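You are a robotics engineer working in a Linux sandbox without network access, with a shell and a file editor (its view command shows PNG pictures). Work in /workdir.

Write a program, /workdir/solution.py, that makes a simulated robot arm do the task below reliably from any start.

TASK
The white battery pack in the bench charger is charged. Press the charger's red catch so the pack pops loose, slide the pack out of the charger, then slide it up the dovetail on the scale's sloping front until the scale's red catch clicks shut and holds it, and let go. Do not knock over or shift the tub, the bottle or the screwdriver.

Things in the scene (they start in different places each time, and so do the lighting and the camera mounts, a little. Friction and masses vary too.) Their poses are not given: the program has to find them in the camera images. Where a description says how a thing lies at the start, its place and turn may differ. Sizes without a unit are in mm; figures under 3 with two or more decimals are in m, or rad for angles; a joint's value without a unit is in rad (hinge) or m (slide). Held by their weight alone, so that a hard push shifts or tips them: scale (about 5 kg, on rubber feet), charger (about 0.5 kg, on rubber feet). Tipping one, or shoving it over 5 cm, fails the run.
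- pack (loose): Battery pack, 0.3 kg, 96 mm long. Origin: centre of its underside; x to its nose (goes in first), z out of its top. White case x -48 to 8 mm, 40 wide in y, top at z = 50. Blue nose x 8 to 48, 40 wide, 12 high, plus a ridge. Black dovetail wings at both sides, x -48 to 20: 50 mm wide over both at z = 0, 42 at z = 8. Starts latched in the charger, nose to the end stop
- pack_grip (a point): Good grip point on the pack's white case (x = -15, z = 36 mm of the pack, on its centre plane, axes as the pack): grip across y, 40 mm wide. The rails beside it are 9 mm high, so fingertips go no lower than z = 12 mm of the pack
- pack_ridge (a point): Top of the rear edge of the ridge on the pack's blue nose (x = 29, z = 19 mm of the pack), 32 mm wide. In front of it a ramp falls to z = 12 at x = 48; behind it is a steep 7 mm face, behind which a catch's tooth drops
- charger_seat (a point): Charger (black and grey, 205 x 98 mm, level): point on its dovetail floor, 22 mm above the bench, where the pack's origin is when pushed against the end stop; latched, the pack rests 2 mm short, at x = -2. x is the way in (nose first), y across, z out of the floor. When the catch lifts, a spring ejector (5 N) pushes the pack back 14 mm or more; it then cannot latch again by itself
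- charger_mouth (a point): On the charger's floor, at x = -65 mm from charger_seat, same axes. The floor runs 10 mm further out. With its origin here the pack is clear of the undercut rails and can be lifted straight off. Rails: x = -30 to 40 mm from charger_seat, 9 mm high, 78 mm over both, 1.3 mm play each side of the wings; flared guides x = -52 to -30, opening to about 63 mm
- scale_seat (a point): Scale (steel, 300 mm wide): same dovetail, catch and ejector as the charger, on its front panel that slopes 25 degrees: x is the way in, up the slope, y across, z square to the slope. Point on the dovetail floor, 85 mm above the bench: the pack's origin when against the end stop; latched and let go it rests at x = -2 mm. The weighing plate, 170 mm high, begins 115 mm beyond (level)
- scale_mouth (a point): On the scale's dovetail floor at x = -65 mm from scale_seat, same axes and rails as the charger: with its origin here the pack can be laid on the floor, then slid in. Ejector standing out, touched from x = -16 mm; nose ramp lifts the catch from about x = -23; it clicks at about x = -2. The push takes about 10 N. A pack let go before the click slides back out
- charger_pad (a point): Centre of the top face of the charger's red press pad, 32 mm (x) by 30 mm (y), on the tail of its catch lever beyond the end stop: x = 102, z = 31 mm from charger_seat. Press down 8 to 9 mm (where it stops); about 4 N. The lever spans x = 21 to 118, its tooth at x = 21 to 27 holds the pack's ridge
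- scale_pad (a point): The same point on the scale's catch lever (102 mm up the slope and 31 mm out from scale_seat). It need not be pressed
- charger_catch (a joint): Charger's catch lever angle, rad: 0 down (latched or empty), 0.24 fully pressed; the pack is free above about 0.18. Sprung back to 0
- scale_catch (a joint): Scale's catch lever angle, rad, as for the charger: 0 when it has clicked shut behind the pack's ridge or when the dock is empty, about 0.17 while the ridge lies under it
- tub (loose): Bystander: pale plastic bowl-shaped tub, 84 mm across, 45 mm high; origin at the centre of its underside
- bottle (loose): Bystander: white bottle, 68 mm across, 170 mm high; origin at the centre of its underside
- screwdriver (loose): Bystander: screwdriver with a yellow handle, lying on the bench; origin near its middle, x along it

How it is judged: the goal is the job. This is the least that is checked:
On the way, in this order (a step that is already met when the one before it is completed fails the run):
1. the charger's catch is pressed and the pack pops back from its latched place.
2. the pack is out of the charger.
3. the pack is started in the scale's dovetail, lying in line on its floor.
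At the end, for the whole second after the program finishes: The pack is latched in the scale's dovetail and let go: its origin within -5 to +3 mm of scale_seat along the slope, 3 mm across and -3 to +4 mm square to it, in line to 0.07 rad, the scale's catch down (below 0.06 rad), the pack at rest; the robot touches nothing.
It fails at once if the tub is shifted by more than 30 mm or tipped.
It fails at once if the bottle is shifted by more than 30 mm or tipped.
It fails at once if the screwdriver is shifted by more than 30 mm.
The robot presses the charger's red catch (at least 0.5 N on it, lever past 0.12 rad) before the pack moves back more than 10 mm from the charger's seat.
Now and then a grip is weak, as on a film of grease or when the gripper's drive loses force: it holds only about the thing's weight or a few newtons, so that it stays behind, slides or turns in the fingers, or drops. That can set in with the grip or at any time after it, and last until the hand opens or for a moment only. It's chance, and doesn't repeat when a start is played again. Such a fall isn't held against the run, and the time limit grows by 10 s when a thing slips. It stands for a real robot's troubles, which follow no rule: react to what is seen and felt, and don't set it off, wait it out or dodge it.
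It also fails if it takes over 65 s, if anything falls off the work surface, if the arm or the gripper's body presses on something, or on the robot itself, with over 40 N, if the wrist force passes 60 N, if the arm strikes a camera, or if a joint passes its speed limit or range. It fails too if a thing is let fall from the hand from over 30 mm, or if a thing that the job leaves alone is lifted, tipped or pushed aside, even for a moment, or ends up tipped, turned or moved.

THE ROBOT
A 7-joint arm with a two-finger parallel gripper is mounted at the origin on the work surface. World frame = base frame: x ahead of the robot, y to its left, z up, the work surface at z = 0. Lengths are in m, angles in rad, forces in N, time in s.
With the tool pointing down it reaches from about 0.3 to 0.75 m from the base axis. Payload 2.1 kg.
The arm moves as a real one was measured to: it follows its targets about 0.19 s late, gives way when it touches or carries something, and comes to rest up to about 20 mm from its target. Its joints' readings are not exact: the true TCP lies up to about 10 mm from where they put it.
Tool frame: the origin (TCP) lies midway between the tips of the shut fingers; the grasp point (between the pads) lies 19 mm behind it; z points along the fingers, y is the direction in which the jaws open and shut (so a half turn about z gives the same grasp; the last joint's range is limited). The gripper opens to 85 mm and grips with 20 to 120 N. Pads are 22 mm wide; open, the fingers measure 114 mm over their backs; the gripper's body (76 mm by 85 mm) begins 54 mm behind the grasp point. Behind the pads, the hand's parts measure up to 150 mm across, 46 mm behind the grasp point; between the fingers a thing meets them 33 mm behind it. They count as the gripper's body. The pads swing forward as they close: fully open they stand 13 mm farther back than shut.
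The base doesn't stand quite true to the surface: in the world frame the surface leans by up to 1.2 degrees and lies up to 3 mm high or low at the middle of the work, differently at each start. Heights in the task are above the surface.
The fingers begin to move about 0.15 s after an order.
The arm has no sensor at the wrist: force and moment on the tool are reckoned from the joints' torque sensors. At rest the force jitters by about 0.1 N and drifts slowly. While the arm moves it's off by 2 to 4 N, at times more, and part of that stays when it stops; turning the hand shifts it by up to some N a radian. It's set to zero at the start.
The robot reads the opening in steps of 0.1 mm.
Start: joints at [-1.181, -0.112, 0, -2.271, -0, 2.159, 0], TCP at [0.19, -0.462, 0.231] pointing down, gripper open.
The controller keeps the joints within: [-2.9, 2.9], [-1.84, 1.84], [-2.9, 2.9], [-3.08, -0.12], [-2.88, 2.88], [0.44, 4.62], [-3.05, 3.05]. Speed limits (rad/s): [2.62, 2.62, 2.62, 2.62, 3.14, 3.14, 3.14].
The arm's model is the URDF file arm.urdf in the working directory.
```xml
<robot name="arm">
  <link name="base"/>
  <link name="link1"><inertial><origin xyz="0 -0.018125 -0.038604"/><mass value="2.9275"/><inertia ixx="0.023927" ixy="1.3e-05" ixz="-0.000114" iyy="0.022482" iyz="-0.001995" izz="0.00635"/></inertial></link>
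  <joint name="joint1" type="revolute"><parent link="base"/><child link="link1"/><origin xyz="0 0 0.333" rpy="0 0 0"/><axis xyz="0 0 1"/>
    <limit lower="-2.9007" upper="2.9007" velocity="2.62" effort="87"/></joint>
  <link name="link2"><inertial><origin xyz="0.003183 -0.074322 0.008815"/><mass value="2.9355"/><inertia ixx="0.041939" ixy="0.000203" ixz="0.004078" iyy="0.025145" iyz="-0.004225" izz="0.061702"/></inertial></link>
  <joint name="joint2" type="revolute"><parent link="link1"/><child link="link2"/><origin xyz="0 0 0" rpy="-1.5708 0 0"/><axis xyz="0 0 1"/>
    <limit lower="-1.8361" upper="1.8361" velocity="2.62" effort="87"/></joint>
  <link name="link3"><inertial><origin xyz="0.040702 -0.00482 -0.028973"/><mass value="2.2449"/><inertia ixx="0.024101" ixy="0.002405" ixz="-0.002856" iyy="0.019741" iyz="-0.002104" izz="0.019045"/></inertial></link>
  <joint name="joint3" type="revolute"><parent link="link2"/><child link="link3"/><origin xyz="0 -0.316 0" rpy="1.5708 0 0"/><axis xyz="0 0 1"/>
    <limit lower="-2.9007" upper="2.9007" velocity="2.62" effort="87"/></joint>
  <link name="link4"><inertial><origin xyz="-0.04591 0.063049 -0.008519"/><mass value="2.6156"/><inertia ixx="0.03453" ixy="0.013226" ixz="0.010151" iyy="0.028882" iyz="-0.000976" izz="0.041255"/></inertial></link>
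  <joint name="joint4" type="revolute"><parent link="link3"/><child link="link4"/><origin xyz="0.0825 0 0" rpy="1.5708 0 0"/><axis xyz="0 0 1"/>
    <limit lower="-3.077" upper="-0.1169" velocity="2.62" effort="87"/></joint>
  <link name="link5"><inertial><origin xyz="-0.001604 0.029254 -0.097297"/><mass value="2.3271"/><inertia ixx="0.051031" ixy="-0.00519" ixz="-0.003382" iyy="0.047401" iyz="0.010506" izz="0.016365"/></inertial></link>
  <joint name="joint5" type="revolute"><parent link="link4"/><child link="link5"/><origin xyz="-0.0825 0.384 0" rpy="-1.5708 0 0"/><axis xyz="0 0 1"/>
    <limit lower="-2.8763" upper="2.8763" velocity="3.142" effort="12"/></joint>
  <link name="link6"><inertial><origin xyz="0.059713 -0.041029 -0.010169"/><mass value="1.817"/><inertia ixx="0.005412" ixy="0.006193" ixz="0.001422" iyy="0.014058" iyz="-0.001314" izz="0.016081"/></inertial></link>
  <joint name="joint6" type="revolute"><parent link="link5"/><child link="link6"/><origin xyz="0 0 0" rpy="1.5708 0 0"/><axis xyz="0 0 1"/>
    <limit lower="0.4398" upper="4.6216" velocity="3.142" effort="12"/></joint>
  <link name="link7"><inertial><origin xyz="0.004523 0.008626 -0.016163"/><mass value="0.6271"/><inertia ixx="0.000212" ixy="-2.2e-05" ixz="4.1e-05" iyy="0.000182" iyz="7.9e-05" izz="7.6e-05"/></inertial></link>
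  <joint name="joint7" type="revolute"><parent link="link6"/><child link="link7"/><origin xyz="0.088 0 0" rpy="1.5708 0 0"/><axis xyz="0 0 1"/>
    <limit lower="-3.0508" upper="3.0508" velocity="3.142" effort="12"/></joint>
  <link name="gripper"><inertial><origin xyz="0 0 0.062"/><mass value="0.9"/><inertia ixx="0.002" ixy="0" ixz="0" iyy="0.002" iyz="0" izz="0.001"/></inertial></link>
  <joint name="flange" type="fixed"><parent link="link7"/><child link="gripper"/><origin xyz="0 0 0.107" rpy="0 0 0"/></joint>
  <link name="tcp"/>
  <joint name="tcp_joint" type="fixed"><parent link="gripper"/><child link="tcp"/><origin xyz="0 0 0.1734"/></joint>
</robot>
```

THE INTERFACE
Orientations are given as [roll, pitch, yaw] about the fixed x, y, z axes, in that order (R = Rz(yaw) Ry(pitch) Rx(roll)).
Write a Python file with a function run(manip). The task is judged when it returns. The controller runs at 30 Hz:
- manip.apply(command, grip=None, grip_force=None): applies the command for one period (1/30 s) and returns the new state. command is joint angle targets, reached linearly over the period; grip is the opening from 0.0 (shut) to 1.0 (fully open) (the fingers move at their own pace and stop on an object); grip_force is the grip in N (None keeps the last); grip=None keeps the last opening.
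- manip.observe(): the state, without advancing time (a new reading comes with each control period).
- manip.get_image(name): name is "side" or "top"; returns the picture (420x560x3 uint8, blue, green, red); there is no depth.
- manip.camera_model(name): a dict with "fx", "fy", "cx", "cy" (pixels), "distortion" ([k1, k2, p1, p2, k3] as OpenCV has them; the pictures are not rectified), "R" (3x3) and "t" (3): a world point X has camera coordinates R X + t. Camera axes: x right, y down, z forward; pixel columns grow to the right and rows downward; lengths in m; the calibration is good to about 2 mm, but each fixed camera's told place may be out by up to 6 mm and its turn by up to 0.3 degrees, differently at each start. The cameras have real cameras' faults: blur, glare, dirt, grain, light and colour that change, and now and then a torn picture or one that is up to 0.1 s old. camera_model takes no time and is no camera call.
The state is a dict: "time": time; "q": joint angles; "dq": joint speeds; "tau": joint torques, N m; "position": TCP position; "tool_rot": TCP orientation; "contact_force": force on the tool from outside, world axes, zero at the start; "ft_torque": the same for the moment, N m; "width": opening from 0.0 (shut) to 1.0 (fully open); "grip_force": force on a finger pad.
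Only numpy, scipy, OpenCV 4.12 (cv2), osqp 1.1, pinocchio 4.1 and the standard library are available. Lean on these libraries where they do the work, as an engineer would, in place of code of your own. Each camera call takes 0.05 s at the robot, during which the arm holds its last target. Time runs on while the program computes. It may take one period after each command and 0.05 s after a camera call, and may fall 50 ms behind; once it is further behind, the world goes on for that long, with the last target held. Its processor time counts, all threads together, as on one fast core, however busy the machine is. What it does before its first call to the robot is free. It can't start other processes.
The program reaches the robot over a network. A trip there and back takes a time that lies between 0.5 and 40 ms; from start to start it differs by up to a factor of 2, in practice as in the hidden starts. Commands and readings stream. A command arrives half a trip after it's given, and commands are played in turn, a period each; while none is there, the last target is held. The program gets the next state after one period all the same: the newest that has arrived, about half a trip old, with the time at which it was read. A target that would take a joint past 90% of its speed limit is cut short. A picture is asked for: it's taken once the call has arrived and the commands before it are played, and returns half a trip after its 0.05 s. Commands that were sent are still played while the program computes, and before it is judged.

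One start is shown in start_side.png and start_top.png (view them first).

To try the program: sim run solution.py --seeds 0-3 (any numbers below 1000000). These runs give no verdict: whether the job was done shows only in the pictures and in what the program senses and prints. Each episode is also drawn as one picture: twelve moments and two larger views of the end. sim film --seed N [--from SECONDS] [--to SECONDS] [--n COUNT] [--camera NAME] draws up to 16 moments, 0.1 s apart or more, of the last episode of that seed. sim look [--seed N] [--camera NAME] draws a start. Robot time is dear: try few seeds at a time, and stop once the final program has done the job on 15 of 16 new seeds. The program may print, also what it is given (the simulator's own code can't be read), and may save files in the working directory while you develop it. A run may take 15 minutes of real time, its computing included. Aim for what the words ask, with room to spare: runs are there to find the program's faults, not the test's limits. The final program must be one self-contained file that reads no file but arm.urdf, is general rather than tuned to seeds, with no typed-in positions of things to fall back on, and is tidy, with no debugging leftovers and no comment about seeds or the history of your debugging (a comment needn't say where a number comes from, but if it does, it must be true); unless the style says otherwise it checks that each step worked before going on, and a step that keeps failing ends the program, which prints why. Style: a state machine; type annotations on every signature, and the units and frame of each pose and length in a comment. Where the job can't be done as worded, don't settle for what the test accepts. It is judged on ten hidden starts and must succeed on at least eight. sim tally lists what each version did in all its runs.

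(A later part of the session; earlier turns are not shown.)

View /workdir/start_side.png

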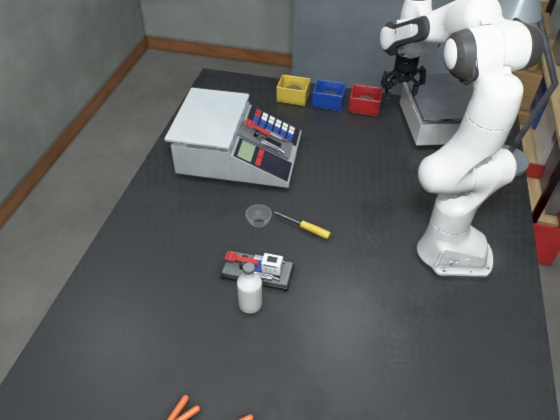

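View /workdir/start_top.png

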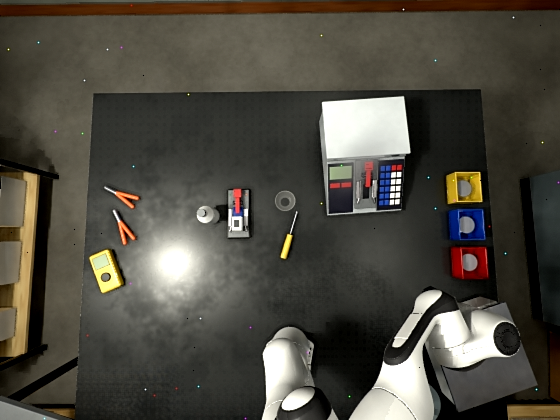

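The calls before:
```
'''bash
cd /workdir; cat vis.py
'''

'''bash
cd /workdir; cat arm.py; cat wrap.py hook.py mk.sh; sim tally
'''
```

```text
"""Move the battery pack from the bench charger into the scale's dovetail.

Box models of the docks are fitted to both cameras; touch then settles what the cameras and the joint readings
leave open, and the side camera checks the pack after each step. `Job` is the state machine.

Units are m, rad, N and s unless a comment says mm. The world frame is the robot's base frame. A seat frame has
x the way in, y across and z out of the dovetail's floor.
"""
from __future__ import annotations

from collections import Counter, deque
from dataclasses import dataclass, replace
from enum import Enum, auto
from itertools import product
from typing import Any, Callable, Sequence

import cv2
import numpy as np
import pinocchio as pin
from scipy.optimize import least_squares
from scipy.stats import theilslopes

Array = np.ndarray
Pose = pin.SE3
MM = 1e-3
SLOPE = np.radians(25.0)  # rad, scale's front against the bench
CHARGER_FLOOR = 0.022     # m, charger_seat above the bench
SCALE_FLOOR = 0.085       # m, scale_seat above the bench
LATCHED_X = -0.002        # m, seat frame: the pack's origin when latched


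class Fault(Exception):
    """The job cannot go on."""


# ---------------------------------------------------------------- poses

def pose_of(position: Any, yaw: float = 0.0, rise: float = 0.0) -> Pose:
    """Frame at `position` (m, parent frame), its x axis turned by `yaw` and raised by `rise` (rad)."""
    return Pose(pin.rpy.rpyToMatrix(0.0, -rise, yaw), np.array(position, float))


def yaw_of(pose: Pose) -> float:
    """Heading (rad) of the frame's x axis in its parent frame."""
    return float(np.arctan2(pose.rotation[1, 0], pose.rotation[0, 0]))


def rise_of(pose: Pose) -> float:
    """Angle (rad) by which the frame's x axis is raised in its parent frame."""
    return float(np.arctan2(pose.rotation[2, 0], pose.rotation[2, 2]))


def at_height(pose: Pose, z: float) -> Pose:
    """`pose` with its origin at height `z` (m, parent frame)."""
    return Pose(pose.rotation, np.r_[pose.translation[:2], z])


def placed(pose: Pose, points: Array) -> Array:
    """Points (..., 3; m) of the frame `pose`, expressed in its parent frame."""
    return points @ pose.rotation.T + pose.translation


def difference(a: Pose, b: Pose) -> Array:
    """From `b` to `a`: translation (m) and rotation vector (rad), in the axes of their parent frame."""
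    return np.r_[a.translation - b.translation, pin.log3(a.rotation @ b.rotation.T)]


def displaced(pose: Pose, change: Array) -> Pose:
    """`pose` after `change`, a translation (m) and rotation vector (rad) in the axes of its parent frame."""
    return Pose(pin.exp3(change[3:]) @ pose.rotation, pose.translation + change[:3])


# ---------------------------------------------------------------- how things look

# Blue, green, red of each material, 0 to 1.
PALETTE = {"bench": (.25, .25, .25), "red": (.2, .2, .85), "blue": (.7, .3, .2), "white": (.95, .95, .95),
           "grey": (.5, .5, .5), "steel": (.75, .75, .75), "rail": (.8, .8, .8), "black": (.1, .1, .1),
           "panel": (.25, .2, .2), "label": (.25, .25, .25), "display": (.6, .78, .68)}
MATERIALS = list(PALETTE)
COLOURS = np.array(list(PALETTE.values()), np.float32)

# x, x, y, y, z, z bounds in mm in the thing's own frame, and the material.
Box = tuple[float, float, float, float, float, float, str]


def both_sides(box: Box) -> list[Box]:
    """The box and its mirror image in y."""
    return [box, (box[0], box[1], -box[3], -box[2], *box[4:])]


def slid(boxes: list[Box], x: float) -> list[Box]:
    """The boxes moved by `x` (mm) along the thing's x axis."""
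    return [(b[0] + x, b[1] + x, *b[2:]) for b in boxes]


def drum(radius: float, low: float, high: float, material: str) -> list[Box]:
    """Boxes that make up an upright cylinder about the thing's z axis (mm)."""
    return [(-a * radius, a * radius, -b * radius, b * radius, low, high, material)
            for a, b in ((.98, .3), (.86, .58), (.58, .86), (.3, .98))]


PACK: list[Box] = [  # pack frame
    (-48, 8, -20, 20, 0, 50, "white"), (-35, -6, -10.5, 10.5, 50, 50.3, "label"),
    (-42, 2, -20.3, 20.3, 42, 46, "blue"), (8, 48, -20, 20, 0, 12, "blue"),
    (29, 34, -16, 16, 12, 18.5, "blue"), (34, 39, -16, 16, 12, 16.3, "blue"), (39, 44, -16, 16, 12, 14.4, "blue"),
    (-48, 20, -24, 24, 0, 4, "black"), (-48, 20, -22, 22, 4, 8, "black")]
DOCK: list[Box] = [  # seat frame, common to the charger and the scale
    (-75, 120, -42, 42, -9, 0, "grey"), (-33, 30, -12, 12, 0, 0.2, "label"),
    *both_sides((-30, 40, 23, 39, 0, 9, "rail")), *both_sides((-41, -30, 27, 32, 0, 9, "rail")),
    *both_sides((-52, -41, 31, 36, 0, 9, "rail")), *both_sides((58, 72, 10, 17, 0, 24, "black")),
    (48, 56, -18, 18, 0, 14, "label"), (21, 86, -9, 9, 22, 28, "red"), (21, 27, -9, 9, 13, 22, "red"),
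    (86, 118, -15, 15, 24, 31, "red")]
CHARGER: list[Box] = [*DOCK, (-80, 125, -49, 49, -20, -7, "black")]
LOADED_CHARGER: list[Box] = CHARGER + slid(PACK, LATCHED_X / MM)
SCALE: list[Box] = [
    *DOCK, (-98.5, 122.5, -150, 150, -17, -9, "steel"), *both_sides((-90.5, 112.5, 47, 146, -9, -8, "panel")),
    (50.5, 101.5, 53, 140, -8, -7, "display"), (16.5, 36.5, 56, 95, -8, -6, "red"), (16.5, 36.5, 99, 138, -8, -6, "red"),
    *[(68 - 28 * row, 89 - 28 * row, -74.5 - 21.2 * col, -56.5 - 21.2 * col, -8, -5,
       "blue" if col < 2 else "white" if row else "red") for row in range(6) for col in range(4)]]
BOTTLE: list[Box] = [*drum(34, 0, 118, "white"), *drum(29, 118, 130, "white"), *drum(20, 130, 141, "white"),
                     *drum(13, 141, 155, "white"), *drum(16, 155, 170, "grey")]
HAND: list[Box] = [  # tool frame, fingers on the pack
    *both_sides((-11, 11, 20, 32, -42, -2, "black")), *both_sides((-13, 13, 28, 48, -56, -36, "black")),
    *both_sides((-14, 14, 40, 68, -95, -52, "black")), *both_sides((-19, 19, 10, 42, -100, -50, "black")),
    *drum(40, -175, -100, "black"), (-24, 24, -42, 42, -110, -75, "black")]

Body = tuple[list[Box], Pose]  # a thing's boxes and its pose (world frame, m)


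def corners(boxes: list[Box]) -> Array:
    """All corners of the boxes (n, 3; m, thing's frame)."""
    return MM * np.array([(x, y, z) for b in boxes for x in b[0:2] for y in b[2:4] for z in b[4:6]])


def cast(body: Body, origins: Array, rays: Array) -> tuple[Array, Array]:
    """Cast rays (n, 3; world frame, m). Per ray: the range (inf on a miss) and the face, 3 * material + axis."""
    boxes, pose = body
    inverse = (1.0 / (rays @ pose.rotation + 1e-9)).T.astype(np.float32, order="C")
    start = placed(pose.inverse(), np.atleast_2d(origins)).T.astype(np.float32, order="C")
    depth, face = np.full(len(rays), np.inf, np.float32), np.zeros(len(rays), int)
    for box in boxes:
        bounds = np.array(box[:6], np.float32)[:, None] * MM
        low, high = (bounds[0::2] - start) * inverse, (bounds[1::2] - start) * inverse
        entries = np.minimum(low, high)
        entry = entries.max(0)
        hit = np.flatnonzero((entry < np.maximum(low, high).min(0)) & (entry < depth))
        depth[hit], face[hit] = entry[hit], 3 * MATERIALS.index(box[6]) + entries[:, hit].argmax(0)
    return depth, face


def opponent(colours: Array) -> Array:
    """Redness, blueness and (weighted down) brightness of blue-green-red values."""
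    return colours @ np.array([[0, 1, .12], [-1, -1, .12], [1, 0, .12]], np.float32)


def detail(picture: Array) -> Array:
    """A picture without its grain and its broad shading."""
    return cv2.GaussianBlur(picture, (0, 0), 0.8) - cv2.GaussianBlur(picture, (0, 0), 5.0)


# ---------------------------------------------------------------- finding things in pictures

@dataclass
class View:
    """A picture without lens distortion, and the pinhole camera that took it."""
    image: Array       # opponent colours
    focal: Array       # px
    centre: Array      # px
    from_world: Pose   # world frame in the camera frame, m

    def project(self, points: Array) -> Array:
        """Pixels (column, row) of points (..., 3; world frame, m)."""
        local = placed(self.from_world, points)
        return local[..., :2] / local[..., 2:] * self.focal + self.centre

    def sample(self, points: Array) -> Array:
        """Colours (m, n, 3) seen at points (m, n, 3; world frame, m)."""
        return cv2.remap(self.image, self.project(points).astype(np.float32), None, cv2.INTER_LINEAR,
                         borderMode=cv2.BORDER_REPLICATE)


class Patch:
    """A thing's expected look in one view, for scoring poses near the one it was drawn at."""

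    PITCH = 0.87  # px between points, off the pixel grid so that no shift is favoured
    FINE = 3      # rays per point, each way

    def __init__(self, view: View, body: Body, scenery: Sequence[Body], screens: Sequence[Body]) -> None:
        """Draw `body` among the `scenery`, leaving out whatever one of the `screens` hides."""
        self.view = view
        outline = view.project(placed(body[1], corners(body[0])))
        first = outline.min(0) - 3
        cols, rows = ((outline.max(0) + 4 - first) / self.PITCH).astype(int)
        grid = np.stack(np.meshgrid(np.arange(cols * self.FINE), np.arange(rows * self.FINE)), -1)
        pixels = first + grid * self.PITCH / self.FINE
        eye = view.from_world.inverse()
        rays = np.dstack([(pixels - view.centre) / view.focal, np.ones(pixels.shape[:2])]) @ eye.rotation.T
        depths, faces = map(np.array, zip(*(cast(b, eye.translation, rays.reshape(-1, 3))
                                            for b in (body, *scenery, *screens))))
        nearest = depths.argmin(0)
        face = np.take_along_axis(faces, nearest[None], 0)[0]

        def soften(layer: Array) -> Array:
            layer = layer.reshape(rays.shape[:2]).astype(np.float32)
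            return cv2.GaussianBlur(cv2.resize(layer, (cols, rows), interpolation=cv2.INTER_AREA), (0, 0), 0.75)

        hit = np.isfinite(depths[0]) & (nearest == 0)
        cover = soften(hit)
        hidden = (nearest > len(scenery)) | (np.isfinite(depths[0]) & (nearest > 0))
        keep = (cover > 0.02) & (soften(hidden) < 0.05)
        depth = soften(np.where(hit, depths[0], 0.0))[keep] / cover[keep]
        middle = self.FINE // 2
        points = eye.translation + rays[middle::self.FINE, middle::self.FINE][keep] * depth[:, None]
        self.points = placed(body[1].inverse(), points)  # m, thing's frame
        kinds = np.unique(face)
        self.shares = np.stack([soften(face == kind)[keep] for kind in kinds], 1)
        self.colours = opponent(self.shares @ COLOURS[kinds // 3])
        self.weights = np.ones((len(points), 1))

    def likeness(self, poses: Sequence[Pose]) -> Array:
        """How well the view shows the thing at each of `poses` (world frame, m), up to 1.

        Half is the correlation with its nominal colours; half, which holds in any light, is the share of the
        variance that one colour for each face explains.
        """
        stride = len(self.points) // 500 + 1
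        seen = self.view.sample(np.array([placed(pose, self.points[::stride]) for pose in poses]))
        seen -= seen.mean(1, keepdims=True)
        drawn = self.colours[::stride] - self.colours[::stride].mean(0)
        variance = (seen ** 2).sum((1, 2)) + 1e-9
        shares = self.shares[::stride]
        faces = np.linalg.qr(shares[:, shares.max(0) > 0.15])[0]
        return 0.5 * (np.tensordot(seen, drawn) / np.sqrt(variance) / (np.linalg.norm(drawn) + 1e-9)
                      + ((faces.T @ seen) ** 2).sum((1, 2)) / variance)

    def misfit(self, pose: Pose) -> Array:
        """What is left (n, 3) at `pose` (world frame, m) once each face has its best colour in this light."""
        seen = self.view.sample(placed(pose, self.points)[None])[0]
        weighted = self.shares * self.weights ** 2
        tints = np.linalg.solve(weighted.T @ self.shares + 1e-3 * np.eye(weighted.shape[1]), weighted.T @ seen)
        return (seen - self.shares @ tints) / (seen.std(0).sum() + 1e-6)

    def distrust_outliers(self, pose: Pose) -> None:
        """Weigh down the points that fit badly at `pose` (world frame, m): glare, dirt, things in front."""
        size = np.linalg.norm(self.misfit(pose), axis=1, keepdims=True)
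        self.weights = 1.0 / np.sqrt(1.0 + (size / (2.0 * np.median(size) + 1e-6)) ** 2)


# Ways in which a pose may be changed: one search step of each, as a translation (m) and rotation vector (rad).
STEPS = dict(zip(("x", "y", "z", "roll", "pitch", "yaw"), np.diag([0.003] * 3 + [0.1, 0.06, 0.04])))


def align(views: Sequence[View], body: Body, axes: Array, freedom: dict[str, int],
          scenery: Sequence[Body] = (), screens: Sequence[Body] = (), rounds: int = 2) -> tuple[Pose, float]:
    """The pose (world frame, m) near the body's own that fits the views best, and its likeness (up to 1).

    `freedom` names the STEPS along and about `axes` (columns, world frame) that are open, and how many of
    each are searched either way before the best is refined.
    """
    boxes, pose = body
    basis = np.array([np.r_[axes @ STEPS[way][:3], axes @ STEPS[way][3:]] for way in freedom])
    patches: list[Patch] = []
    for turn in range(rounds):
        patches = [p for p in (Patch(v, (boxes, pose), scenery, screens) for v in views) if len(p.points) >= 40]
        if not patches:
            return pose, 0.0
        if turn == 0:
            trials = [displaced(pose, np.array(s) @ basis) for s in product(*(range(-n, n + 1) for n in freedom.values()))]
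            pose = trials[int(np.argmax(sum(p.likeness(trials) for p in patches)))]

        def misfit(steps: Array) -> Array:
            return np.concatenate([(p.misfit(displaced(pose, steps @ basis)) * p.weights).ravel() for p in patches])

        def slopes(steps: Array) -> Array:
            return np.stack([misfit(steps + d) - misfit(steps - d) for d in 0.2 * np.eye(len(basis))], 1) / 0.4

        for patch in patches:
            patch.distrust_outliers(pose)
        fit = least_squares(misfit, np.zeros(len(basis)), slopes, (-2.0, 2.0), max_nfev=5, ftol=2e-3)
        pose = displaced(pose, fit.x @ basis)
    return pose, float(np.mean([p.likeness([pose])[0] for p in patches]))


def search(view: View, body: Body, yaws: Array, count: int) -> list[Pose]:
    """The `count` likeliest poses (world frame, m) in the overhead view of a body moved about level and turned.

    The body is given over the world's origin, at its height and tilt.
    """
    cell = 0.004  # m
    outline = placed(body[1], corners(body[0]))
    middle = (outline.min(0) + outline.max(0)) / 2
    half = int(np.linalg.norm((outline - middle)[:, :2], axis=1).max() / cell) + 4
    offsets = (np.arange(4 * half + 2) - 2 * half - 0.5) * cell / 2
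    above = np.stack(np.broadcast_arrays(middle[0] + offsets[:, None], middle[1] + offsets, 1.0), -1).reshape(-1, 3)
    depth, face = cast(body, above, np.tile([0.0, 0.0, -1.0], (len(above), 1)))
    drawn = opponent(COLOURS[face // 3] - COLOURS[0]).reshape(len(offsets), len(offsets), 3)
    drawn = cv2.resize(drawn, None, fx=0.5, fy=0.5, interpolation=cv2.INTER_AREA)
    xs, ys = np.arange(0.15, 0.85, cell), np.arange(-0.6, 0.6, cell)  # m, world frame: within the arm's reach
    height = 1.0 - np.median(depth[np.isfinite(depth)])
    plan = detail(view.sample(np.stack(np.broadcast_arrays(xs[:, None], ys, height), -1)))
    energy = cv2.GaussianBlur((plan ** 2).sum(2), (0, 0), half / 2)
    plan = cv2.copyMakeBorder(plan, half, half, half, half, cv2.BORDER_CONSTANT)
    turned = (cv2.warpAffine(drawn, cv2.getRotationMatrix2D((half, half), np.degrees(yaw), 1.0), drawn.shape[:2])
              for yaw in yaws)
    scores = np.array([cv2.matchTemplate(plan, detail(template), cv2.TM_CCORR) for template in turned])
    best = scores.max(0) / np.sqrt(energy + np.median(energy))
    found = []
    for _ in range(count):
        row, col = np.unravel_index(best.argmax(), best.shape)
        yaw = yaws[scores[:, row, col].argmax()]
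        found.append(pose_of((xs[row], ys[col], 0.0), yaw) * pose_of((-middle[0], -middle[1], 0.0)) * body[1])
        cv2.circle(best, (int(col), int(row)), 10, -np.inf, -1)
    return found


@dataclass
class Layout:
    """Where things stand, as the cameras see it (world frame, m)."""
    bench: Pose          # carries the ideal bench, z = 0, onto the true one
    charger: Pose        # charger_seat
    scale: Pose          # scale_seat
    bottle: Pose | None  # centre of its underside, if one was made out near the charger
    bottle_sure: bool    # whether both views showed it plainly

    @property
    def scenery(self) -> list[Body]:
        """The two docks."""
        return [(CHARGER, self.charger), (SCALE, self.scale)]

    @property
    def screens(self) -> list[Body]:
        """What may stand between a camera and the pack."""
        return [] if self.bottle is None else [(BOTTLE, self.bottle)]


def level_distance(a: Pose, b: Pose) -> float:
    """Distance (m) between two origins in the world frame, heights aside."""
    return float(np.linalg.norm((a.translation - b.translation)[:2]))


def on_scale(scale: Pose, pose: Pose) -> bool:
    """Whether the origin of `pose` lies over the scale whose seat is at `scale` (both world frame, m)."""
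    x, y, _ = pose_of(scale.translation, yaw_of(scale)).actInv(pose.translation)
    return -0.09 < x < 0.38 and abs(y) < 0.16


def reconcile(views: Sequence[View], sightings: Sequence[Sequence[Pose]]) -> tuple[Pose, list[Pose]]:
    """Make the views agree on the docks, each sighted in every view as if on a true bench (world frame, m).

    The disagreement is shared between the camera mounts, which are corrected in place, and the bench's lean
    and height, by how far each may be out. Returns the bench's pose and the docks' (world frame, m).
    """
    marks = np.array([[-0.04, 0.0, 0.01], [0.08, 0.0, 0.01]])  # m, seat frame
    pixels = [[v.project(placed(pose, marks)) for v, pose in zip(views, seen)] for seen in sightings]
    spread = np.r_[np.tile([0.0035] * 3 + [0.0025] * 3, 2), 0.0017, 0.01, 0.01, np.tile([0.1, 0.1, 1.0], 2)]  # m, rad
    middle = pose_of((0.5, 0.0, 0.0))

    def unpack(units: Array) -> tuple[list[View], Pose, list[Pose]]:
        mounts, lean, shifts = np.split(units * spread, [12, 15])
        cameras = [replace(v, from_world=displaced(v.from_world.inverse(), change).inverse())
                   for v, change in zip(views, mounts.reshape(2, 6))]
        bench = displaced(middle, np.r_[0.0, 0.0, lean, 0.0]) * middle.inverse()
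        return cameras, bench, [bench * displaced(seen[0], np.array([x, y, 0.0, 0.0, 0.0, turn]))
                                for seen, (x, y, turn) in zip(sightings, shifts.reshape(2, 3))]

    def misfit(units: Array) -> Array:
        cameras, _, docks = unpack(units)
        errors = [(camera.project(placed(dock, marks)) - seen) / noise for dock, row in zip(docks, pixels)
                  for camera, seen, noise in zip(cameras, row, (0.2, 0.4))]
        return np.r_[np.ravel(errors), units]

    cameras, bench, docks = unpack(least_squares(misfit, np.zeros(len(spread))).x)
    for view, camera in zip(views, cameras):
        view.from_world = camera.from_world
    return bench, docks


def find_dock(top: View, side: View, body: Body, taken: Callable[[Pose], bool]) -> Pose | None:
    """A dock's seat by the top view (world frame, m), with the side view's help if glare spoils that one.

    `body` is the dock over the world's origin; `taken` tells the places that something else stands on.
    """
    boxes, level = body[0], np.eye(3)
    facing_robot = np.radians(np.arange(-40, 41, 5))
    for guess in [g for g in search(top, body, facing_robot, 6) if not taken(g)][:3]:
        pose, likeness = align([top], (boxes, guess), level, {"x": 1, "y": 1, "yaw": 1})
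        if likeness > 0.8:
            return pose
        beside, other = align([side], (boxes, guess), level, {"x": 10, "y": 10, "yaw": 4})
        if other > 0.75:
            above, again = align([top], (boxes, beside), level, {"x": 4, "y": 7})
            return above if again > likeness - 0.02 else pose
        if likeness > 0.68:
            return pose
    return None


def find_bottle(top: View, side: View, scale: Pose, charger: Pose, skew: Array) -> tuple[float, Pose, Pose] | None:
    """The bottle near the charger: its likeness, and its pose by the top and by the side view (world frame, m).

    `skew` (m and rad, world axes) is about how far the side view places things from where the top view does.
    """
    fits = []
    guesses = [g for g in search(top, (BOTTLE, Pose.Identity()), np.zeros(1), 14)
               if not on_scale(scale, g) and 0.085 < level_distance(g, charger) < 0.22]
    for guess in guesses[:3]:
        above, likeness = align([top], (BOTTLE, guess), np.eye(3), {"x": 1, "y": 1}, rounds=1)
        beside, other = align([side], (BOTTLE, displaced(above, skew)), np.eye(3), {"x": 2, "y": 5},
                              [(LOADED_CHARGER, displaced(charger, skew))], rounds=1)
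        fits.append(((likeness + other) / 2, above, beside))
    return max((fit for fit in fits if fit[0] > 0.35), key=lambda fit: fit[0], default=None)


def survey(top: View, side: View) -> Layout | None:
    """Find the scale, the charger with the pack in it, and the bottle; None if a dock is not made out."""
    scale = find_dock(top, side, (SCALE, pose_of((0, 0, SCALE_FLOOR), 0.0, SLOPE)), lambda _: False)
    if scale is None:
        return None
    charger = find_dock(top, side, (LOADED_CHARGER, pose_of((0, 0, CHARGER_FLOOR))), lambda g: on_scale(scale, g))
    if charger is None:
        return None
    scale_side, likeness = align([side], (SCALE, scale), np.eye(3), {"x": 7, "y": 9, "yaw": 0}, rounds=1)
    skew = np.r_[scale_side.translation - scale.translation, np.zeros(3)]
    bottle = find_bottle(top, side, scale, charger, skew)
    charger_side, other = align([side], (LOADED_CHARGER, displaced(charger, skew)), np.eye(3),
                                {"x": 3, "y": 7, "yaw": 0}, screens=[(BOTTLE, bottle[2])] if bottle else [])
    if min(likeness, other) < 0.45:
        return None
    bench, docks = reconcile([top, side], [(charger, charger_side), (scale, scale_side)])
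    if bottle is None:
        return Layout(bench, *docks, None, False)
    return Layout(bench, *docks, docks[0] * charger.inverse() * bottle[1], bottle[0] > 0.5)


def relocate(views: Sequence[View], dock: Body, screens: Sequence[Body]) -> Pose:
    """The dock's seat (world frame, m): where it was, unless the views plainly show that it has been shoved."""
    boxes, seat = dock
    pose, likeness = align(views, dock, np.eye(3), {"x": 8, "y": 3, "yaw": 0},
                           screens=[*screens, (slid(PACK, -20), seat)], rounds=1)
    if likeness < 0.7 or level_distance(pose, seat) < 0.003:
        return seat
    return align(views, (boxes, pose), np.eye(3), {"x": 0, "y": 0, "yaw": 1}, screens=screens, rounds=1)[0]


def find_loose_pack(views: Sequence[View], before: View, layout: Layout, near: Pose) -> tuple[Pose, float]:
    """The pose (world frame, m) and likeness of a pack that came down about upright not far from `near`.

    `views` are the top and the side view; `before` is the top view from before it fell.
    """
    def novelty(guess: Pose) -> tuple[float, Pose]:
        pose, likeness = align(views[:1], (PACK, guess), np.eye(3), {"x": 1, "y": 1, "yaw": 3}, rounds=1)
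        return likeness - max(0.0, Patch(before, (PACK, pose), (), ()).likeness([pose])[0]), pose

    guesses = search(views[0], (PACK, Pose.Identity()), np.radians(np.arange(-180, 180, 15)), 12)
    guesses = [g for g in guesses if level_distance(g, near) < 0.3][:6]
    if not guesses:
        return near, 0.0
    pose = max(map(novelty, guesses), key=lambda fit: fit[0])[1]
    sight = views[0].from_world.inverse().translation - pose.translation
    sight /= sight[2]  # the top view leaves open where along this line the pack lies
    pose, _ = align(views, (PACK, displaced(pose, np.r_[0.03 * sight, np.zeros(3)])),
                    np.c_[pose.rotation[:, :2], sight], {"x": 2, "y": 1, "z": 12, "pitch": 8},
                    screens=layout.screens, rounds=1)
    return align(views, (PACK, pose), pose.rotation, {"x": 1, "y": 1, "z": 1, "roll": 1, "pitch": 1, "yaw": 1},
                 screens=layout.screens, rounds=3)


class Cameras:
    """Takes views, with the mounts as last corrected."""

    def __init__(self, manip: Any) -> None:
        self.manip = manip
        self.models = {name: manip.camera_model(name) for name in ("top", "side")}
        self.mounts = {name: Pose(np.array(m["R"]), np.array(m["t"])) for name, m in self.models.items()}

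    def look(self, name: str, frames: int = 3) -> View:
        """The median of a few pictures, which drops grain and a torn or stale one."""
        model = self.models[name]
        focal, centre = np.array([model["fx"], model["fy"]]), np.array([model["cx"], model["cy"]])
        image = np.sort([self.manip.get_image(name) for _ in range(frames)], 0)[frames // 2]
        if np.any(model["distortion"]):
            matrix = np.array([[focal[0], 0, centre[0]], [0, focal[1], centre[1]], [0, 0, 1]])
            image = cv2.undistort(image, matrix, np.array(model["distortion"]))
        return View(opponent(image.astype(np.float32) / 255), focal, centre, self.mounts[name])
```

```text


# ---------------------------------------------------------------- the arm

DT = 1.0 / 30.0       # s, control period
FULL_OPENING = 0.085  # m
GRIP_FORCE = 80.0     # N
Push = tuple[float | None, float | None, float | None]


class Arm:
    """Cartesian servo around the soft joint controller. Poses are of the TCP as the joints read it (world frame, m)."""

    # The joint controller and the drives, as fitted to logged moves; used for feedforward only.
    JOINT_STIFFNESS = np.diag([42.0, 35.0, 55.0, 23.0, 41.0, 28.0, 10.5])  # N m/rad
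    JOINT_DAMPING = np.diag([5.5, 8.4, 6.4, 6.1, 3.9, 2.8, 1.4])           # N m s/rad
    HAND_STIFFNESS = np.diag([418.0] * 3 + [20.0] * 3)                     # at the flange, N/m and N m/rad
    HAND_DAMPING = np.diag([38.0] * 3 + [2.7] * 3)                         # N s/m and N m s/rad
    FRICTION = np.array([0.85, 1.05, 0.8, 0.75, 0.95, 0.7, 0.38])          # N m
    ROTOR_INERTIA = np.diag([0.2] * 4 + [0.07] * 3)                        # kg m^2

    CREEP = 0.008        # rad/s, the joint rate from which friction is made up for in full
    NUDGE = 2.0          # 1/s, how fast a pose error counts as a rate in that
    GAIN = 0.3           # share of the pose error that is added to the target
    RESET = 2.0          # 1/s, integral gain: takes out sag and what is left of friction
    TRIM_LIMIT = np.array([0.03] * 3 + [0.1] * 3)  # m and rad
    SPRING = 550.0       # N/m, on axes that follow force
    YIELD = 0.006        # m/s per N, on axes that follow force
    SWIVEL = 0.12        # rad/s per N m, when following moment
    WRIST = 0.28         # m from the TCP back to the point that the moment is reported about
    BUMP = 32.0          # N, a change of force that ends a free move

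    def __init__(self, manip: Any) -> None:
        self.manip = manip
        self.model = pin.buildModelFromUrdf("arm.urdf")
        self.data = self.model.createData()
        self.tcp = self.model.getFrameId("tcp")
        self.state = manip.observe()
        self.flange = self.model.getFrameId("gripper")
        self.joints = np.array(self.state["q"])       # rad, at the goal
        self.rates = np.zeros(7)                      # rad/s, of the goal
        self.load = np.zeros(3)                       # N, world axes, exerted on axes that follow force
        self.goal = self.pose
        self.trail = deque([self.goal] * 5, 5)        # recent goals; a reading answers the oldest
        self.trim = np.zeros(6)                       # m and rad, world axes
        self.bias = np.zeros(6)                       # N and N m, world axes
        self.history: deque[dict] = deque([self.state], 8)
        self.opening = FULL_OPENING                   # m, ordered
        self.drive = np.zeros(3)                      # m/s, world axes: smoothed pace while following force
        self.last_grip: Pose | None = None            # where the fingers last held something

    @property
    def pose(self) -> Pose:
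        """TCP, world frame, m."""
        return Pose(pin.rpy.rpyToMatrix(*self.state["tool_rot"]), np.array(self.state["position"]))

    @property
    def force(self) -> Array:
        """Force on the tool since the last tare, world axes, N."""
        return (self._wrench(2) - self.bias)[:3]

    @property
    def moment(self) -> Array:
        """Moment about the TCP since the last tare, world axes, N m."""
        force, moment = np.split(self._wrench(2) - self.bias, 2)
        return moment - np.cross(self.WRIST * self.pose.rotation[:, 2], force)

    @property
    def velocity(self) -> Array:
        """Recent mean velocity of the TCP, world axes, m/s."""
        old = self.history[0]
        return (self.state["position"] - old["position"]) / max(self.state["time"] - old["time"], DT)

    @property
    def width(self) -> float:
        """Opening of the fingers, m."""
        return self.state["width"] * FULL_OPENING

    @property
    def pad_force(self) -> float:
        """Force on a finger pad, N."""
        return self.state["grip_force"]

    def tare(self) -> None:
        """Take the present force as zero."""
        self.bias = self._wrench(4)

    def _wrench(self, count: int) -> Array:
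        """Mean of the last `count` readings of force (N) and moment (N m), world axes."""
        return np.mean([np.r_[s["contact_force"], s["ft_torque"]] for s in list(self.history)[-count:]], 0)

    def _jacobian(self, q: Array, frame: int) -> Array:
        """Jacobian of a frame at joint angles `q` (rad), world axes."""
        return pin.computeFrameJacobian(self.model, self.data, q, frame, pin.LOCAL_WORLD_ALIGNED)

    def _solve(self, pose: Pose, ease: float) -> Array:
        """Joint angles (rad) for `pose` (world frame, m) near the present ones, untwisting elbow and wrist by `ease`."""
        q = self.joints - ease * self.joints * np.array([0, 0, 1, 0, 1, 0, 0])
        for _ in range(3):
            jacobian = self._jacobian(q, self.tcp)
            q = q + damped_inverse(jacobian) @ difference(pose, pin.updateFramePlacement(self.model, self.data, self.tcp))
        return q

    def step(self, goal: Pose, soft: Array | None = None, creep: Array | None = None) -> None:
        """One period towards `goal` (world frame, m).

        Along the directions that the projector `soft` keeps, the goal follows the arm instead, and the arm
        is drawn by a spring whose far end moves at `creep` (m/s, world axes).
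        """
        joints = self._solve(goal, ease=min(0.03, 2.0 * np.linalg.norm(difference(goal, self.goal))))
        rates = (joints - self.joints) / DT
        error = difference(displaced(self.trail[0], 0.5 * difference(self.trail[1], self.trail[0])), self.pose)
        pace = np.linalg.norm(self.goal.translation - self.trail[0].translation) / (4 * DT)
        error /= 1.0 + (pace / 0.15) ** 2  # at speed, most of it is only the readings' uncertain age
        travel = self.pose.translation - self.goal.translation
        self.joints, self.goal = joints, goal
        if soft is None:
            self.load *= 0.8
            self.drive = np.zeros(3)
        else:
            self.goal = Pose(goal.rotation, goal.translation + soft @ (self.pose.translation - goal.translation))
            self.joints = self._solve(self.goal, ease=0.0)
            self.load += self.SPRING * (creep * DT - soft @ travel)
            error[:3] -= soft @ error[:3]
        self.trail.append(self.goal)
        self.trim = np.clip(self.trim + self.RESET * DT * error, -self.TRIM_LIMIT, self.TRIM_LIMIT)

        tool, flange = self._jacobian(self.joints, self.tcp), self._jacobian(self.joints, self.flange)
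        inertia = pin.crba(self.model, self.data, self.joints) + self.ROTOR_INERTIA
        to_joints = damped_inverse(tool)
        friction = self.FRICTION * np.tanh((rates + self.NUDGE * to_joints @ error) / self.CREEP)
        torque = (inertia @ (rates - self.rates) / DT + friction + tool[:3].T @ self.load
                  + (self.JOINT_DAMPING + flange.T @ self.HAND_DAMPING @ flange) @ rates)
        self.rates = rates
        target = (self.joints - rates * DT + to_joints @ (self.GAIN * error + self.trim)
                  + np.linalg.solve(self.JOINT_STIFFNESS + flange.T @ self.HAND_STIFFNESS @ flange, torque))
        target = np.clip(target, self.model.lowerPositionLimit + 0.03, self.model.upperPositionLimit - 0.03)
        self.state = self.manip.apply(target, self.opening / FULL_OPENING, GRIP_FORCE)
        self.history.append(self.state)
        if self.opening == 0.0 and self.width > 0.03:
            self.last_grip = self.pose

    def hold(self, seconds: float) -> None:
        """Stay at the goal."""
        for _ in range(round(seconds / DT)):
            self.step(self.goal)

    def settle(self, tolerance: float = 0.001, seconds: float = 0.8) -> None:
        """Stay until the TCP rests within `tolerance` (m) of the goal, for `seconds` at most."""
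        for _ in range(round(seconds / DT)):
            self.step(self.goal)
            error = difference(self.goal, self.pose)
            if (np.linalg.norm(error[:3]) < tolerance and np.linalg.norm(error[3:]) < 8 * tolerance
                    and np.linalg.norm(self.velocity) < 8 * tolerance):
                return

    def move(self, *poses: Pose, speed: float = 0.3, overlap: float = 0.3) -> None:
        """Go through `poses` (world frame, m) at a mean `speed` (m/s), rounding the corners for `overlap` (s)."""
        start, force = self.goal, self.force
        legs = [difference(b, a) for a, b in zip((start, *poses), poses)]
        spans = np.array([max(np.linalg.norm(leg[:3]) / speed, np.sqrt(np.linalg.norm(leg[:3]) * 1.8 / speed),
                              np.linalg.norm(leg[3:]) / 0.7, overlap + 0.1) for leg in legs])
        begins = np.r_[0.0, np.cumsum(spans - overlap)[:-1]]
        for tick in range(1, int((begins[-1] + spans[-1]) / DT) + 2):
            goal = start
            for leg, u in zip(legs, np.clip((tick * DT - begins) / spans, 0.0, 1.0)):
                goal = displaced(goal, leg * u ** 3 * (10 - 15 * u + 6 * u * u))
            self.step(goal)
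            if np.linalg.norm(self.force - force) > self.BUMP:
                self.manip.apply(self.state["q"])
                raise Fault("the arm ran into something")

    def comply(self, axes: Array, push: Push, until: Callable[[], bool], seconds: float,
               velocity: Any = (0.0, 0.0, 0.0), speed: float = 0.03, swivel: bool = False) -> bool:
        """Follow force on some of the `axes` (columns, world frame) until `until` holds; False on running out of time.

        `push` is the force (N) to exert along each axis, sought at up to `speed` (m/s); where it is None the
        axis moves at `velocity` (m/s). With `swivel` the hand also turns with the moment about the third axis.
        """
        chosen = np.array([p is not None for p in push])
        wanted = np.array([p or 0.0 for p in push])
        soft = axes[:, chosen] @ axes[:, chosen].T
        for _ in range(round(seconds / DT)):
            excess = axes.T @ self.force + wanted
            excess -= np.where(wanted == 0.0, np.clip(excess, -1.0, 1.0), 0.0)
            creep = np.clip(self.YIELD * excess, -speed, speed) * chosen
            pace = np.array(velocity) + np.where(np.abs(creep) >= speed, creep, 0.0)
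            self.drive += 0.2 * (axes @ pace - self.drive)
            twist = self.moment @ axes[:, 2] if swivel else 0.0
            turn = np.clip(self.SWIVEL * (twist - np.clip(twist, -0.12, 0.12)), -0.08, 0.08)  # rad/s
            self.step(displaced(self.goal, np.r_[self.drive, turn * axes[:, 2]] * DT), soft, axes @ creep)
            if until():
                return True
        return False


def damped_inverse(jacobian: Array) -> Array:
    """Least-squares inverse that stays bounded near a singularity."""
    return np.linalg.solve(jacobian @ jacobian.T + 2e-4 * np.eye(6), jacobian).T

_run=run
def run(manip):
    import pickle,os,time
    cm={n:manip.camera_model(n) for n in('top','side')}
    fn='logs/%s_%d.pkl'%(time.strftime('%H%M%S'),abs(cm['top']['t'][0])*1e6%1000); print(fn)
    f=open(fn,'wb',buffering=0)
    def put(k,v): f.write(pickle.dumps((k,v)))
    put('cm',cm)
    class W:
        last={'time':0.}
        def apply(s,c,g=None,f=None):
            s.last=manip.apply(c,g,f); put('L',dict(s.last,cmd=np.array(c),g=g)); return s.last
        def observe(s): s.last=manip.observe(); return s.last
        def get_image(s,n):
            im=manip.get_image(n); put('I',(s.last['time'],n,im,s.last)); return im
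        def camera_model(s,n): return manip.camera_model(n)
        def mark(s,n): put('M',(s.last['time'],n))
        def keep(s,**k): put('K',k)
    w=W()
    if 'HOOK' in globals(): w=HOOK(w) or w
    _run(w)

def HOOK(w):
    np.set_printoptions(precision=1,suppress=True,linewidth=200)
    for st in State:
        n=st.name.lower()
        if hasattr(Job,n):
            def mk(f,n):
                def g(self):
                    w.mark(n); t=self.arm.state['time']; r=f(self); L=getattr(self,'layout',None)
                    if n=='survey' and L: w.keep(C=L.charger.homogeneous,S=L.scale.homogeneous); print(' C',L.charger.translation*1e3,'S',L.scale.translation*1e3,'bottle',L.bottle and L.charger.actInv(L.bottle.translation)*1e3,L.bottle_sure)
                    elif L: print(' %4.1f %-10s off %s grip %s %.1f held %s'%(self.arm.state['time'],n,self.offset*1e3,(self.grip.act(GRASP_POINT)-PACK_GRIP)*1e3,np.degrees(rise_of(self.grip*GRIP.inverse())),self.held_in(L.charger if n in('press','grasp','slide_out','lift') else L.scale)*1e3),'w %.1f/%.0f'%(self.arm.width*1e3,self.arm.pad_force),' '.join(NOTE))
                    NOTE.clear(); return r
                return g
            setattr(Job,n,mk(getattr(Job,n),n))
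    global align
    _al=align
    def align(v,b,*a,**k):
        p,l=_al(v,b,*a,**k)
        if b[0] is PACK: d=b[1].inverse()*p; NOTE.append('<%.2f %s %.1f>'%(l,d.translation*1e3,np.degrees(rise_of(d))))
        return p,l
    if 'TEST' in globals(): return TEST(w)
NOTE=[]
cat vis.py arm.py job.py > solution.py; cat solution.py wrap.py hook.py $1 > t.py
version 1, cap.py: 16 runs, on seeds 0-15; peak wrist force 0 N, highest fall 0 mm, largest shift of a thing to be left alone 0 mm
version 2, ident.py: 1 runs, on seeds 0; peak wrist force 2 N, highest fall 0 mm, largest shift of a thing to be left alone 0 mm
version 3, t.py: 1 runs, on seeds 0; peak wrist force 80 N, highest fall 0 mm, largest shift of a thing to be left alone 0 mm
version 4, t.py: 1 runs, on seeds 0; peak wrist force 23 N, highest fall 0 mm, largest shift of a thing to be left alone 0 mm
version 5, t.py: 6 runs, on seeds 1-6; peak wrist force 51 N, highest fall 7 mm, largest shift of a thing to be left alone 0 mm
version 6, t.py: 2 runs, on seeds 1,5; peak wrist force 19 N, highest fall 3 mm, largest shift of a thing to be left alone 0 mm
version 7, t.py: 8 runs, on seeds 7-14; peak wrist force 52 N, highest fall 1 mm, largest shift of a thing to be left alone 0 mm
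version 8, t.py: 4 runs, on seeds 8,11-12,15; peak wrist force 21 N, highest fall 0 mm, largest shift of a thing to be left alone 0 mm
version 9, t.py: 4 runs, on seeds 1,8-9,16; peak wrist force 14 N, highest fall 0 mm, largest shift of a thing to be left alone 0 mm
The program as it stands hasn't run.
```

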